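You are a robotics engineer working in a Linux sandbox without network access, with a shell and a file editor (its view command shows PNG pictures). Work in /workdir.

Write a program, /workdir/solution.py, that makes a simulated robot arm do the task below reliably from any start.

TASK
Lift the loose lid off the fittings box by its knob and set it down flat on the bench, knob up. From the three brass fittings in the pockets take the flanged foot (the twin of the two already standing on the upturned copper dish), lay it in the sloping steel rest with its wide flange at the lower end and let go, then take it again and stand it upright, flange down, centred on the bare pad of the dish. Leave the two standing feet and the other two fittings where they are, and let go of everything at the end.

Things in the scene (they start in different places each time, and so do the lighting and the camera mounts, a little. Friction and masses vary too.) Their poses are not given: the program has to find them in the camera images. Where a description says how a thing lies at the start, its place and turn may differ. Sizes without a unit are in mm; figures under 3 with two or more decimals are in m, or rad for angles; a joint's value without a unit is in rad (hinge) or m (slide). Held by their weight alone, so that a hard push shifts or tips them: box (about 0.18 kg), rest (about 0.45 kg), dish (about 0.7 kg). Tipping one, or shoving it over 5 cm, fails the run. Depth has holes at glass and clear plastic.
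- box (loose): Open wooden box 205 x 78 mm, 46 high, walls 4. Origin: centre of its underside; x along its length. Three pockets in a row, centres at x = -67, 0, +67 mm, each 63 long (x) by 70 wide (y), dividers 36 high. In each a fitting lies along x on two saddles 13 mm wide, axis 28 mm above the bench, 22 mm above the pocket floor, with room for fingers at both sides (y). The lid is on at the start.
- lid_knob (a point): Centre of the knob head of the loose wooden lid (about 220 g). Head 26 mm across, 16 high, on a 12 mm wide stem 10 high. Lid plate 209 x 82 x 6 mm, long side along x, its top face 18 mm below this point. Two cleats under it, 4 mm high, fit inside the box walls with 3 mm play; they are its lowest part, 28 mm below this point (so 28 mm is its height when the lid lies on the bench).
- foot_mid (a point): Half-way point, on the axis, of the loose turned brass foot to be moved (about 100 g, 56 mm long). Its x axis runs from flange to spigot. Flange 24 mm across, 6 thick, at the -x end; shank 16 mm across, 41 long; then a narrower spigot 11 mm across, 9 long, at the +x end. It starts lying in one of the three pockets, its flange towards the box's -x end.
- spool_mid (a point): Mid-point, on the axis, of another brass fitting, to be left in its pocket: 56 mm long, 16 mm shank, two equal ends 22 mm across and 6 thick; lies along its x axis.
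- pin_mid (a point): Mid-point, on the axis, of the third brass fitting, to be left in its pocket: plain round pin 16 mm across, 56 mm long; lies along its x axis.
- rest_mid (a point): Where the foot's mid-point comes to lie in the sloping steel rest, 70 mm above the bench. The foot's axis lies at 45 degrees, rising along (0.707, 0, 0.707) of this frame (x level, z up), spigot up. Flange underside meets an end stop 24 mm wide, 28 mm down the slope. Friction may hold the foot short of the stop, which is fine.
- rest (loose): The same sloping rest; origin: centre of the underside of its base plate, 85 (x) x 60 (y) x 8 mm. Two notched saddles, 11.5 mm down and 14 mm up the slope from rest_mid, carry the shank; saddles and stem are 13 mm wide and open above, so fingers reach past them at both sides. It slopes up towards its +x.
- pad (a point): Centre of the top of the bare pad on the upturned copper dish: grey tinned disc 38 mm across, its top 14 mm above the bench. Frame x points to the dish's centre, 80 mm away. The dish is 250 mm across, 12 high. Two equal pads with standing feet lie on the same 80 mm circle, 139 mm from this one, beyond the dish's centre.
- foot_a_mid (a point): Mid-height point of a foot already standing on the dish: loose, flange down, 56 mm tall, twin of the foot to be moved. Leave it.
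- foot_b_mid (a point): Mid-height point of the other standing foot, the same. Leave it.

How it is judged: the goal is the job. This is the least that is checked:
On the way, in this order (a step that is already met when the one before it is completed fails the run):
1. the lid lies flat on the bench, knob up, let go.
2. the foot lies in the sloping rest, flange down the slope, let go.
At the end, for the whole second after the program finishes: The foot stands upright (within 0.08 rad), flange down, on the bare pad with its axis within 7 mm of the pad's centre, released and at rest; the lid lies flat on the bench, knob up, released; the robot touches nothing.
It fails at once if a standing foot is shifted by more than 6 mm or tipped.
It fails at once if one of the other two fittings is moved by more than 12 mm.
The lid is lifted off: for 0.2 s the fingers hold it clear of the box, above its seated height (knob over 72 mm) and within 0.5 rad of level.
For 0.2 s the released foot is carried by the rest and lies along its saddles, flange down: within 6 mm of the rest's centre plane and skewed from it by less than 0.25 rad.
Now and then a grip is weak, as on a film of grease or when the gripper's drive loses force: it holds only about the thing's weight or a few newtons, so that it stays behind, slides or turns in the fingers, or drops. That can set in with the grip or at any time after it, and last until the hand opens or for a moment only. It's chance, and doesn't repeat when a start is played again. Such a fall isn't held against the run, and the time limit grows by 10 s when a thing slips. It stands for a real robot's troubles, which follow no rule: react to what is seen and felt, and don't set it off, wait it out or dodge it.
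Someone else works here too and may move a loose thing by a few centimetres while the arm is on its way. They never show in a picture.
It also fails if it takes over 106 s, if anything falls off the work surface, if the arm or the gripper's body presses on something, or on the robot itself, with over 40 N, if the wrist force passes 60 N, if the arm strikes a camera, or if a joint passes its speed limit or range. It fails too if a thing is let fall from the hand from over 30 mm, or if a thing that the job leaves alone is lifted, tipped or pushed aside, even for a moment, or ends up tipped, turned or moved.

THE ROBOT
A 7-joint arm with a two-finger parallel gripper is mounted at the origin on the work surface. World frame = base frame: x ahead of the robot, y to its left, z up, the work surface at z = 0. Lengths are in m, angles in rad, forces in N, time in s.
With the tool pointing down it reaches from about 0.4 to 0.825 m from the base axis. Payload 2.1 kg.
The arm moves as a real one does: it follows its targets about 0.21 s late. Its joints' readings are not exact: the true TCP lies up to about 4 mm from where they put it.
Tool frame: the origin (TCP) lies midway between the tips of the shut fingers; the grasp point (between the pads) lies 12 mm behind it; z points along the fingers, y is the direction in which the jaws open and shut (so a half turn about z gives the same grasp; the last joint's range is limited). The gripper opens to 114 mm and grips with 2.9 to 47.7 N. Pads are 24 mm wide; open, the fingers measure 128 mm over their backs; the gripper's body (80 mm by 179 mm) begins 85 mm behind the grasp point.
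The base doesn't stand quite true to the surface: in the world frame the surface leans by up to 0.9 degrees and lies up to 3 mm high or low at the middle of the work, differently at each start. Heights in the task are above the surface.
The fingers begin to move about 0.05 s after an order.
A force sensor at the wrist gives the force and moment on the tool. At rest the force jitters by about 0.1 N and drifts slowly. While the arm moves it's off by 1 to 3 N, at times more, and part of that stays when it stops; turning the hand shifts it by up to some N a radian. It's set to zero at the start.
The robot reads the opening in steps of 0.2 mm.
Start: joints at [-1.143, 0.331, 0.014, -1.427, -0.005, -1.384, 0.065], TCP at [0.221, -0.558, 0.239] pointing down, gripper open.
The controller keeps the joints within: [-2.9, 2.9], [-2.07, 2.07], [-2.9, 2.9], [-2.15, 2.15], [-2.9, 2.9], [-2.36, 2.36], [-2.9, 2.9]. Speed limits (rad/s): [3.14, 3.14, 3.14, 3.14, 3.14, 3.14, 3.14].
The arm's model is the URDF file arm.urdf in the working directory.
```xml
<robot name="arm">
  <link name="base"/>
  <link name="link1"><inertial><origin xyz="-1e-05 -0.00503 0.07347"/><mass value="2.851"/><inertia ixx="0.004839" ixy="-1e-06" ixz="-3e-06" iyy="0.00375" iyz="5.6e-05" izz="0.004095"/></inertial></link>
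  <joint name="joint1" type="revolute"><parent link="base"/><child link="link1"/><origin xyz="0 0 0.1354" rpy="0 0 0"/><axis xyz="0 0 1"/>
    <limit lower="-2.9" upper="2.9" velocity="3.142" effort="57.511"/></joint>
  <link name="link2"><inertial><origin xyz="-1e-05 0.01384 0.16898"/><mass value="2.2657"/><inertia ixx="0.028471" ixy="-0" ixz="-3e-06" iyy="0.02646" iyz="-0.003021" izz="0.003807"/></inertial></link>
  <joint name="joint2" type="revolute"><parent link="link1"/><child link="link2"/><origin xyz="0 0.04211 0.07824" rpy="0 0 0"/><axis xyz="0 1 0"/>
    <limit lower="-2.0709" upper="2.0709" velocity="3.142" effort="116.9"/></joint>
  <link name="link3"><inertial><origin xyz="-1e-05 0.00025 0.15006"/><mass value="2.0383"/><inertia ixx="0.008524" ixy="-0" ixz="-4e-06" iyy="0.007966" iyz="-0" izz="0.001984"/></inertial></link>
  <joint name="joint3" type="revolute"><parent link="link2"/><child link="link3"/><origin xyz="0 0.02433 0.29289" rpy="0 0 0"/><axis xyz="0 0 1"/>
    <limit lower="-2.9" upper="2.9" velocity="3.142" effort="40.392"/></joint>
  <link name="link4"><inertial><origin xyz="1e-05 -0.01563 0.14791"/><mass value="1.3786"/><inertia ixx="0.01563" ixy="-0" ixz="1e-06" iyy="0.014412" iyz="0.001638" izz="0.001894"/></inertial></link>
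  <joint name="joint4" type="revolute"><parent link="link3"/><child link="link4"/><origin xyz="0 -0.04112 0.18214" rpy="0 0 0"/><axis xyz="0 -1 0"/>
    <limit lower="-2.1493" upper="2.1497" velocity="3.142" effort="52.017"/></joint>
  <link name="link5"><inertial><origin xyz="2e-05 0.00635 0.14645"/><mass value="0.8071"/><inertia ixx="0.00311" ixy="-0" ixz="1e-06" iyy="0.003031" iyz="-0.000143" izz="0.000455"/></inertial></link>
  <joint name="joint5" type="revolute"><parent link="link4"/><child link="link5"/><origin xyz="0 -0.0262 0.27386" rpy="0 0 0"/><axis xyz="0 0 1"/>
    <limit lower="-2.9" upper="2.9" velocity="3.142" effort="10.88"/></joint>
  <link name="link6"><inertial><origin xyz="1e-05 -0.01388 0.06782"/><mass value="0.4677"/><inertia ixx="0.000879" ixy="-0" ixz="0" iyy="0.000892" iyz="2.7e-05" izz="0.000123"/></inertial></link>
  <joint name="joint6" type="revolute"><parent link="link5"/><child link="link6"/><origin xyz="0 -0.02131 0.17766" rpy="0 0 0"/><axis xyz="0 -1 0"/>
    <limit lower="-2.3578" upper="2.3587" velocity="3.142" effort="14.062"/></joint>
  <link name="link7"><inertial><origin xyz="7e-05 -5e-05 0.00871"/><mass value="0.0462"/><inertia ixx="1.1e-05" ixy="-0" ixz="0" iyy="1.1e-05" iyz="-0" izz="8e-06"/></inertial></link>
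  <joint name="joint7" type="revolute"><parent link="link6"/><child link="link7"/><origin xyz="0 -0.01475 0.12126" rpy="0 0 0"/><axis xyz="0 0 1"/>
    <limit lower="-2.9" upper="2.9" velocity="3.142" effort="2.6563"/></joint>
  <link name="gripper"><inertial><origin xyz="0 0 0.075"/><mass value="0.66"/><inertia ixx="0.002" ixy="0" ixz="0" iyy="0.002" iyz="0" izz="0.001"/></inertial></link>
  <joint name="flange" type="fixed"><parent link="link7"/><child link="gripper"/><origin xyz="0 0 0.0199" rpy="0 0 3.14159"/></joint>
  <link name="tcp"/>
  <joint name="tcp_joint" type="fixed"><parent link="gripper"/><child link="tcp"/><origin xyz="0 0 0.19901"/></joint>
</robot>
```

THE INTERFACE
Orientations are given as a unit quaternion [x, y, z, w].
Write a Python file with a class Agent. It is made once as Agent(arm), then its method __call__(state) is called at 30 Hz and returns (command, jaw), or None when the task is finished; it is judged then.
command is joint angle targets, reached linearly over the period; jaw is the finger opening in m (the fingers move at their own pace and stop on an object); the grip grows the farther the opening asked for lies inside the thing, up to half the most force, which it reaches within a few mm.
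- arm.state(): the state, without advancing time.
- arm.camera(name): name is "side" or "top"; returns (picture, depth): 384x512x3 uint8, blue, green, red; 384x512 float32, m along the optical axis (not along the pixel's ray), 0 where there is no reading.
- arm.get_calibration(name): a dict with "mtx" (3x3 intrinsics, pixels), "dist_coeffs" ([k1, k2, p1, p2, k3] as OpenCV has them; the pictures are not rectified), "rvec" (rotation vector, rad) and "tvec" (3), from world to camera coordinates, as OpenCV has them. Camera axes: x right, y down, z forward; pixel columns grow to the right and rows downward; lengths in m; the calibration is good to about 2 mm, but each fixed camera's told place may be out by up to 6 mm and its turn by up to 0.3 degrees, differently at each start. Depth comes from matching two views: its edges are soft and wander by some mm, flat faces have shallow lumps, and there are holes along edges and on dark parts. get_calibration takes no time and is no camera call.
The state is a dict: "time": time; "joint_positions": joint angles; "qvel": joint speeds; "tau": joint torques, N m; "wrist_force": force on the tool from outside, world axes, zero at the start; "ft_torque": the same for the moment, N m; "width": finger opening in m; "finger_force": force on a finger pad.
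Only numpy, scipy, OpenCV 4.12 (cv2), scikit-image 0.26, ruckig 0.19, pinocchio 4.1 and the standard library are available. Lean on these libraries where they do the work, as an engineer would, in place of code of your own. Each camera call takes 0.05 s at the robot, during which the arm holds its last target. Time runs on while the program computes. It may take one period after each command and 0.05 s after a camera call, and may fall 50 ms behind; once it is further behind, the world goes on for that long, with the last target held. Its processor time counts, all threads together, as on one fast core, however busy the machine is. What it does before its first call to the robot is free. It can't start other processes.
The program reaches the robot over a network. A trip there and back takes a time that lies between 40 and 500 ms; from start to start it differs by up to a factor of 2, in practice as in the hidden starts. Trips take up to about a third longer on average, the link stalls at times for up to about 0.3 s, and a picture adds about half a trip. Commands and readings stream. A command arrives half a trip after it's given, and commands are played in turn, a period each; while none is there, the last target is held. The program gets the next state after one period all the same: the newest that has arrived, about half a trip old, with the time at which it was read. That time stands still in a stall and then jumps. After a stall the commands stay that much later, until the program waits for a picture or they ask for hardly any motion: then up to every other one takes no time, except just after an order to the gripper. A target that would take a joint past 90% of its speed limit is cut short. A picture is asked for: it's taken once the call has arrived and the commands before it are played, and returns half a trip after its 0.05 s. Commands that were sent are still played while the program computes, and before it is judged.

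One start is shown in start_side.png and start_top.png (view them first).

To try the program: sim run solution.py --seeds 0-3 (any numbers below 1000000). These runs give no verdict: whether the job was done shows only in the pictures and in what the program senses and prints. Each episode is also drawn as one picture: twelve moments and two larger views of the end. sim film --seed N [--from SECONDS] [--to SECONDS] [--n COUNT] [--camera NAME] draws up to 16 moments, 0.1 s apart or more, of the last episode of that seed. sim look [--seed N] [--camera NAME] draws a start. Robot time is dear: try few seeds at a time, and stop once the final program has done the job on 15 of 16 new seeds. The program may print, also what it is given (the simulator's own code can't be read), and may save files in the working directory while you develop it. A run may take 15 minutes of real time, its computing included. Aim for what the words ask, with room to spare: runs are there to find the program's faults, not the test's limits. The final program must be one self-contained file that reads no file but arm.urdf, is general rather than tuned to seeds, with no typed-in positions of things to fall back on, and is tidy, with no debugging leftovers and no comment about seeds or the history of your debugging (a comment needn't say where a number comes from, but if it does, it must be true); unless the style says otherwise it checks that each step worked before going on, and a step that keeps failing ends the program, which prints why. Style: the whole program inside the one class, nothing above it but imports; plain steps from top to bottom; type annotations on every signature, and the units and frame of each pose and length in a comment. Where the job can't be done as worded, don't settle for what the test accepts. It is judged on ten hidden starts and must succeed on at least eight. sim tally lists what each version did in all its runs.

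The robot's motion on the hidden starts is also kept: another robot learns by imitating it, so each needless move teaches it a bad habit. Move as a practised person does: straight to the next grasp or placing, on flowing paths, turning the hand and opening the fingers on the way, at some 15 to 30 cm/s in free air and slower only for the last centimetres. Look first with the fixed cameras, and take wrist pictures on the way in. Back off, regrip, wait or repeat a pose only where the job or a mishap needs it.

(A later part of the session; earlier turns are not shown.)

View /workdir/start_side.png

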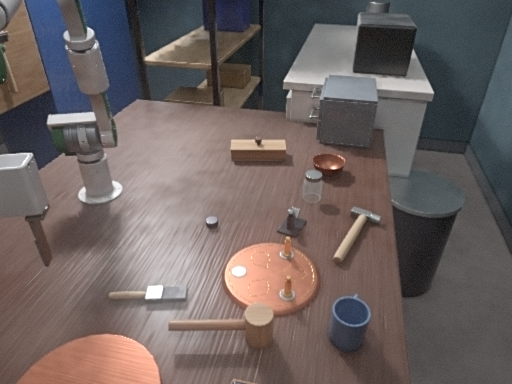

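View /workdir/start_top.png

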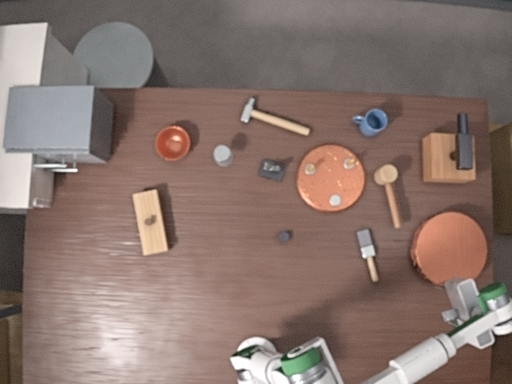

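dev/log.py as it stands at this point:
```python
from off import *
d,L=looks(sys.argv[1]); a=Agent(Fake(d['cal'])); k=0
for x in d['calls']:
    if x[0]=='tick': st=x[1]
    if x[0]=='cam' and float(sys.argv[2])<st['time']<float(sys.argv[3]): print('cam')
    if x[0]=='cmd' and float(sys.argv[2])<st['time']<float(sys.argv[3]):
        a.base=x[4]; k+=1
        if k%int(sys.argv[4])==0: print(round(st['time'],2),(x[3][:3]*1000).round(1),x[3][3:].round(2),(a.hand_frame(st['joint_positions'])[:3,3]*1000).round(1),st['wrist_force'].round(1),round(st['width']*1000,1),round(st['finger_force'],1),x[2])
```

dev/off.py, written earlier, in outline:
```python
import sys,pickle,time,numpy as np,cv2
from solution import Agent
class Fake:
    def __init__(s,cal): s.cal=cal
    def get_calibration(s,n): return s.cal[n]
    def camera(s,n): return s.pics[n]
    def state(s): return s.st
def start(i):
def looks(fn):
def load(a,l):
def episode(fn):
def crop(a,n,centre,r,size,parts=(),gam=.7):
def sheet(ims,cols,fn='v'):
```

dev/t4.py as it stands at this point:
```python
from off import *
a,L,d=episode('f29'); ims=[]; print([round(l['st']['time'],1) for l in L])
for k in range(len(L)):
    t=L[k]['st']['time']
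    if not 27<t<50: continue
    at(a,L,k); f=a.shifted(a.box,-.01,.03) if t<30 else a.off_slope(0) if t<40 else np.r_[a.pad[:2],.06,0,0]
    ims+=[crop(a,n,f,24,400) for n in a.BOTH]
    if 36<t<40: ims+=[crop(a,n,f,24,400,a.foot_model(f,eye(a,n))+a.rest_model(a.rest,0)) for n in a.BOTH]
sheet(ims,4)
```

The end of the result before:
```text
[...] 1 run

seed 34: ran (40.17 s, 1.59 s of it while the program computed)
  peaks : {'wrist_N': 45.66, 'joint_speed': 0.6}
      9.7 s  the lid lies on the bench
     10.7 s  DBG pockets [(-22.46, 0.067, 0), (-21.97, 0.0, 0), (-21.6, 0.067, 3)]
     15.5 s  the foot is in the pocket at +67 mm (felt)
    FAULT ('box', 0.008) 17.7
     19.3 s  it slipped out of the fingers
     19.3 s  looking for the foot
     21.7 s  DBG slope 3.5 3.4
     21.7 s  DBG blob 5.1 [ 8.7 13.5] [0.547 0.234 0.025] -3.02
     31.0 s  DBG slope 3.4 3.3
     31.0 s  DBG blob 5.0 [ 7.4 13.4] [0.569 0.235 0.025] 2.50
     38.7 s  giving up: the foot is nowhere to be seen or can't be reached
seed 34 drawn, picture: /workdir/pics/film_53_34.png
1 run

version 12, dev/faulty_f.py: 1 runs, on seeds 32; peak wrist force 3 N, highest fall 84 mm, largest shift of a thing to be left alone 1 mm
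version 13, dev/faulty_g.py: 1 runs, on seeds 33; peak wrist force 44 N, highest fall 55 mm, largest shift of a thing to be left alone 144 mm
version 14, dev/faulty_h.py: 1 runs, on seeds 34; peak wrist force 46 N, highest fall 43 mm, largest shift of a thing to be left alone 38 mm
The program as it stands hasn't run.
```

```bash
cd /workdir && export OMP_NUM_THREADS=1; sim film --seed 33 --from 27 --to 42 --n 16 --camera side; python dev/log.py g33 32 40 5; python dev/log.py h34 21 27 5; cat > dev/t4.py <<'E'
from off import *
ims=[]
for fn,t0,c in(('g33',32.1,[.6,-.118,.01]),('h34',21.7,[.55,.234,.02]),('h34',31,[.55,.234,.02]),('f32',23.8,[.607,-.012,.01])):
    a,L,d=episode(fn); k=np.argmin([abs(l['st']['time']-t0) for l in L]); at(a,L,k)
    ims+=[crop(a,n,c,40,500) for n in a.BOTH]
sheet(ims,4)
E
python dev/t4.py
```

View /workdir/pics/v.png

View /workdir/pics/film_52_33.png

```text
picture: /workdir/pics/part_3_33.png
32.58 [496.9  71.4 158.1] [-1.99  0.  ] [493.3  78.6 160. ] [ 0.4 -0.2 -0.2] 40.1 0.0 0.036
32.76 [509.1  43.7 150.7] [-1.79  0.02] [493.4  78.7 160. ] [ 0.3  0.2 -0.3] 36.3 0.0 0.036
32.92 [524.4   9.  141.5] [-1.54  0.04] [494.7  74.8 160.1] [0.2 0.2 0.3] 36.1 0.0 0.036
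32.99 [539.7 -25.8 132.3] [-1.29  0.06] [497.9  68.6 159. ] [ 0.5  1.1 -0.2] 36.1 0.0 0.036
33.23 [555.  -60.6 123. ] [-1.04  0.07] [515.7  29.5 149. ] [ 0.   1.2 -0.3] 36.1 0.0 0.036
33.39 [569.4 -93.4 112.8] [-0.81  0.09] [523.4   5.9 144. ] [-1.   0.3  1. ] 36.1 0.0 0.036
33.58 [ 576.1 -108.8   93.8] [-0.7  0.1] [539.2 -22.4 135.7] [ 0.1 -0.1 -2. ] 36.1 0.0 0.036
33.75 [ 576.6 -109.7   67.9] [-0.69  0.1 ] [556.9 -58.1 126.4] [ 0.6 -0.3  0.9] 36.1 0.0 0.036
33.92 [ 576.6 -109.7   46.3] [-0.69  0.1 ] [570.4 -90.4 114.1] [-1.  -0.9 -0.6] 36.1 0.0 0.036
34.09 [ 576.6 -109.7   31.8] [-0.69  0.1 ] [ 576.2 -105.5   94.7] [-0.1 -0.9  0.7] 36.1 0.0 0.036
34.25 [ 576.6 -109.7   21.6] [-0.69  0.1 ] [ 579.8 -109.8   73.3] [-0.  -0.1 -0.5] 36.1 0.0 0.036
34.42 [ 576.6 -109.7   19.2] [-0.69  0.1 ] [ 578.1 -110.1   50.6] [-0.2 -1.  -0.4] 36.1 0.0 0.036
34.59 [ 576.6 -109.7   19.2] [-0.69  0.1 ] [ 577.2 -110.1   33.6] [ 0.2 -0.2  0. ] 36.1 0.0 0.036
34.74 [ 576.6 -109.7   19.2] [-0.69  0.1 ] [ 576.8 -109.8   24.5] [-0.3 -0.2  0.7] 36.1 0.1 0.036
34.92 [ 576.6 -109.7   19.2] [-0.69  0.1 ] [ 576.8 -109.8   20.5] [ 0.  -0.2  0.1] 36.1 0.1 0.022
35.08 [ 576.6 -109.7   19.2] [-0.69  0.1 ] [ 576.7 -109.8   19.7] [-0.6 -0.3 -0.1] 34.5 0.1 0.022
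35.26 [ 576.6 -109.7   19.2] [-0.69  0.1 ] [ 576.6 -109.9   19.4] [-0.6 -0.4  0.4] 22.8 20.4 0.036
35.42 [ 576.6 -109.7   19.2] [-0.69  0.1 ] [ 576.6 -109.9   19.4] [-0.5 -0.6  0.7] 22.6 23.8 0.036
35.58 [ 576.6 -109.8   19.2] [-0.69  0.1 ] [ 576.6 -110.1   19.2] [-0.3 -0.9  0.1] 31.0 0.0 0.036
35.76 [ 579.8 -112.4   18.8] [-0.69  0.1 ] [ 576.4 -110.1   19.1] [-0.2 -0.3  0.3] 35.9 0.0 0.036
35.92 [ 587.9 -119.1   17.7] [-0.69  0.1 ] [ 576.4 -110.2   19. ] [-0.2 -0.9  0.2] 35.9 0.0 0.036
36.08 [ 591.7 -122.3   17.2] [-0.69  0.1 ] [ 576.5 -110.6   17.4] [-0.5 -0.5  0.1] 36.1 0.0 0.036
36.23 [ 591.9 -122.5   17.2] [-0.69  0.1 ] [ 583.2 -113.9   17.4] [-0.2 -0.3  0.1] 36.1 0.0 0.036
36.42 [ 591.9 -122.5   17.2] [-0.69  0.1 ] [ 589.2 -120.5   17.1] [-0.2  0.   0.1] 36.1 0.0 0.036
36.58 [ 591.9 -122.5   17.2] [-0.69  0.1 ] [ 591.  -122.7   17.1] [-0.5 -0.3  0. ] 36.1 0.0 0.013000000000000001
36.76 [ 591.9 -122.5   17.2] [-0.69  0.1 ] [ 591.5 -123.1   17.2] [-0.7 -0.9  0.1] 29.6 0.2 0.013000000000000001
36.92 [ 591.9 -122.5   17.3] [-0.69  0.1 ] [ 591.8 -122.8   17.3] [-0.2 -0.3  0.2] 15.4 23.8 0.013000000000000001
37.08 [ 591.9 -122.5   18.9] [-0.69  0.1 ] [ 591.8 -122.7   17.3] [ 0.  -0.2  0.2] 15.4 23.8 0.013000000000000001
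37.26 [ 591.9 -122.5   27.8] [-0.69  0.1 ] [ 591.8 -122.8   17.3] [-0.  -0.2  0.5] 15.4 23.8 0.013000000000000001
37.41 [ 591.9 -122.5   54.3] [-0.69  0.1 ] [ 591.7 -122.8   17.4] [-0.  -0.3 -0.6] 15.4 23.8 0.013000000000000001
37.58 [ 592.1 -121.3   96.9] [-0.7   0.09] [ 590.3 -122.4   19.1] [-0.1 -1.1 -1.9] 15.4 23.8 0.013000000000000001
37.74 [ 596.  -104.7  121.2] [-0.78  0.01] [ 590.9 -122.1   35.3] [ 0.2 -0.6 -1.5] 15.4 23.8 0.013000000000000001
37.92 [604.  -70.2 121.6] [-0.94 -0.16] [ 592.2 -122.1   70.4] [ 0.5 -2.1 -0.8] 15.4 23.8 0.013000000000000001
38.08 [612.5 -33.8 119.1] [-1.12 -0.34] [ 596.1 -117.   103.7] [ 1.  -0.7  1.2] 15.4 23.8 0.013000000000000001
38.25 [620.9   2.7 116.7] [-1.29 -0.52] [599.9 -97.6 120.1] [-0.1 -0.9 -0.3] 15.4 23.8 0.013000000000000001
38.42 [629.   37.6 114.4] [-1.46 -0.69] [605.8 -58.4 120.7] [ 0.9  0.7 -0.6] 15.4 23.8 0.013000000000000001
38.58 [633.2  55.7 113.2] [-1.54 -0.78] [614.  -24.  120.5] [-0.5 -1.4 -0.2] 15.4 23.8 0.013000000000000001
38.75 [633.6  57.3 113.1] [-1.55 -0.79] [622.6  15.  116.3] [-1.9  0.4 -2.5] 15.4 23.8 0.013000000000000001
38.88 [633.6  57.3 113.1] [-1.55 -0.79] [629.5  40.7 114.5] [ 0.9  1.5 -3.1] 15.4 23.8 0.013000000000000001
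cam
cam
39.77 [632.9  56.8 113.8] [-1.55 -0.79] [632.9  57.  114.5] [ 0.1  0.8 -2.2] 15.4 23.8 0.013000000000000001
39.95 [633.3  55.4 103. ] [-1.55 -0.79] [632.9  56.9 114.5] [ 0.2  0.8 -2.3] 15.4 23.8 0.013000000000000001
cam
cam
22.1 [413.7 281.  159.9] [-1.56  0.  ] [413.4 281.  160. ] [-0.1  0.3 -0.4] 40.1 0.0 0.036
22.27 [419.4 278.5 157.6] [-1.48  0.  ] [413.3 281.  160. ] [-0.   0.1 -0.4] 40.1 0.0 0.036
22.43 [435.6 271.3 150.9] [-1.26  0.02] [413.3 281.  160. ] [ 0.   0.2 -0.4] 36.1 0.0 0.036
22.6 [454.  263.1 143.3] [-1.01  0.03] [414.7 279.7 160.4] [0.3 0.7 0.4] 36.1 0.0 0.036
22.77 [472.4 255.  135.7] [-0.76  0.05] [425.8 275.5 156.4] [0.7 0.3 0.6] 36.1 0.0 0.036
22.93 [490.8 246.8 128.1] [-0.51  0.06] [441.2 268.7 150.1] [ 0.1  0.  -0.8] 36.1 0.0 0.036
23.07 [509.2 238.7 120.5] [-0.26  0.08] [456.8 262.3 143.9] [-0.1 -1.1 -0.6] 36.1 0.0 0.036
23.27 [526.4 231.1 111.5] [-0.03  0.09] [479.5 252.9 135. ] [ 1.  -0.  -0.7] 36.1 0.0 0.036
23.43 [534.1 227.6  92.9] [0.07 0.1 ] [499.5 245.6 127.4] [-1.6 -0.1  0.6] 36.1 0.0 0.036
23.56 [534.5 227.4  66.7] [0.08 0.1 ] [513.  239.8 121.5] [ 1.7 -0.5  1.1] 36.1 0.0 0.036
23.77 [534.5 227.4  43.7] [0.08 0.1 ] [530.  230.8 105.8] [ 0.1 -0.1  0.2] 36.1 0.0 0.036
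23.93 [534.5 227.4  28.3] [0.08 0.1 ] [536.8 230.1  87. ] [ 0.1 -0.5 -0. ] 36.1 0.0 0.036
24.09 [534.5 227.4  16.9] [0.08 0.1 ] [536.3 228.9  61.1] [ 0.  -1.  -0.4] 36.1 0.0 0.036
24.26 [534.5 227.4  13.3] [0.08 0.1 ] [535.2 228.2  40.2] [ 0.2 -0.  -0.7] 36.1 0.0 0.036
24.4 [534.5 227.4  13.2] [0.08 0.1 ] [534.8 228.   27.2] [ 0.4 -0.2  1. ] 36.1 0.0 0.036
24.58 [534.5 227.4  13.2] [0.08 0.1 ] [534.7 227.9  21.7] [-1.1 -1.1 19.7] 35.9 9.2 0.036
24.74 [534.5 227.4  13.2] [0.08 0.1 ] [534.8 228.   21.4] [-3.2 -1.9 23.7] 35.9 11.3 0.036
24.92 [534.5 227.4  13.2] [0.08 0.1 ] [534.8 228.   21.3] [-3.8 -2.2 24.7] 35.9 11.7 0.036
25.09 [534.5 227.4  13.2] [0.08 0.1 ] [534.8 228.   21.3] [-3.9 -2.1 24.9] 35.9 11.8 0.036
25.25 [537.3 227.4  13.2] [0.07 0.08] [534.8 228.   21.3] [-3.8 -2.3 24.9] 35.9 11.8 0.036
25.43 [547.9 227.5  13.2] [0.02 0.01] [534.8 228.   21.3] [-4.1 -2.2 25. ] 35.9 11.9 0.036
25.6 [559.8 227.5  13.2] [-0.04 -0.07] [534.9 228.   21. ] [-7.7 -2.9 32.8] 35.9 14.8 0.036
25.77 [563.5 227.5  13.2] [-0.05 -0.09] [543.8 229.5  20.8] [-8.2 -0.4 31.6] 36.1 15.1 0.036
25.93 [563.5 227.5  13.2] [-0.05 -0.09] [555.5 229.7  19.5] [-6.1  1.3 25.5] 36.1 35.4 0.036
26.09 [563.5 227.5  13.2] [-0.05 -0.09] [562.3 229.5  19.3] [-5.6 -0.3 24.8] 36.1 35.8 0.036
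26.25 [563.5 227.5  13.2] [-0.05 -0.09] [564.6 229.6  19.3] [-5.6  0.3 24.6] 35.9 35.8 0.036
26.43 [564.1 227.5  13.2] [-0.06 -0.1 ] [565.2 229.6  19.3] [-5.9  0.3 24.6] 35.9 35.8 0.036
26.58 [564.7 227.5  13.2] [-0.06 -0.1 ] [565.4 229.6  19.3] [-5.9  0.2 24.6] 35.9 35.8 0.036
26.77 [564.7 227.5  13.2] [-0.06 -0.1 ] [565.8 229.6  19.3] [-5.9  0.1 24.2] 35.9 35.9 0.036
26.92 [564.7 227.5  13.2] [-0.06 -0.1 ] [566.4 229.6  19.3] [-5.7 -0.  24.1] 35.9 35.9 0.036
```

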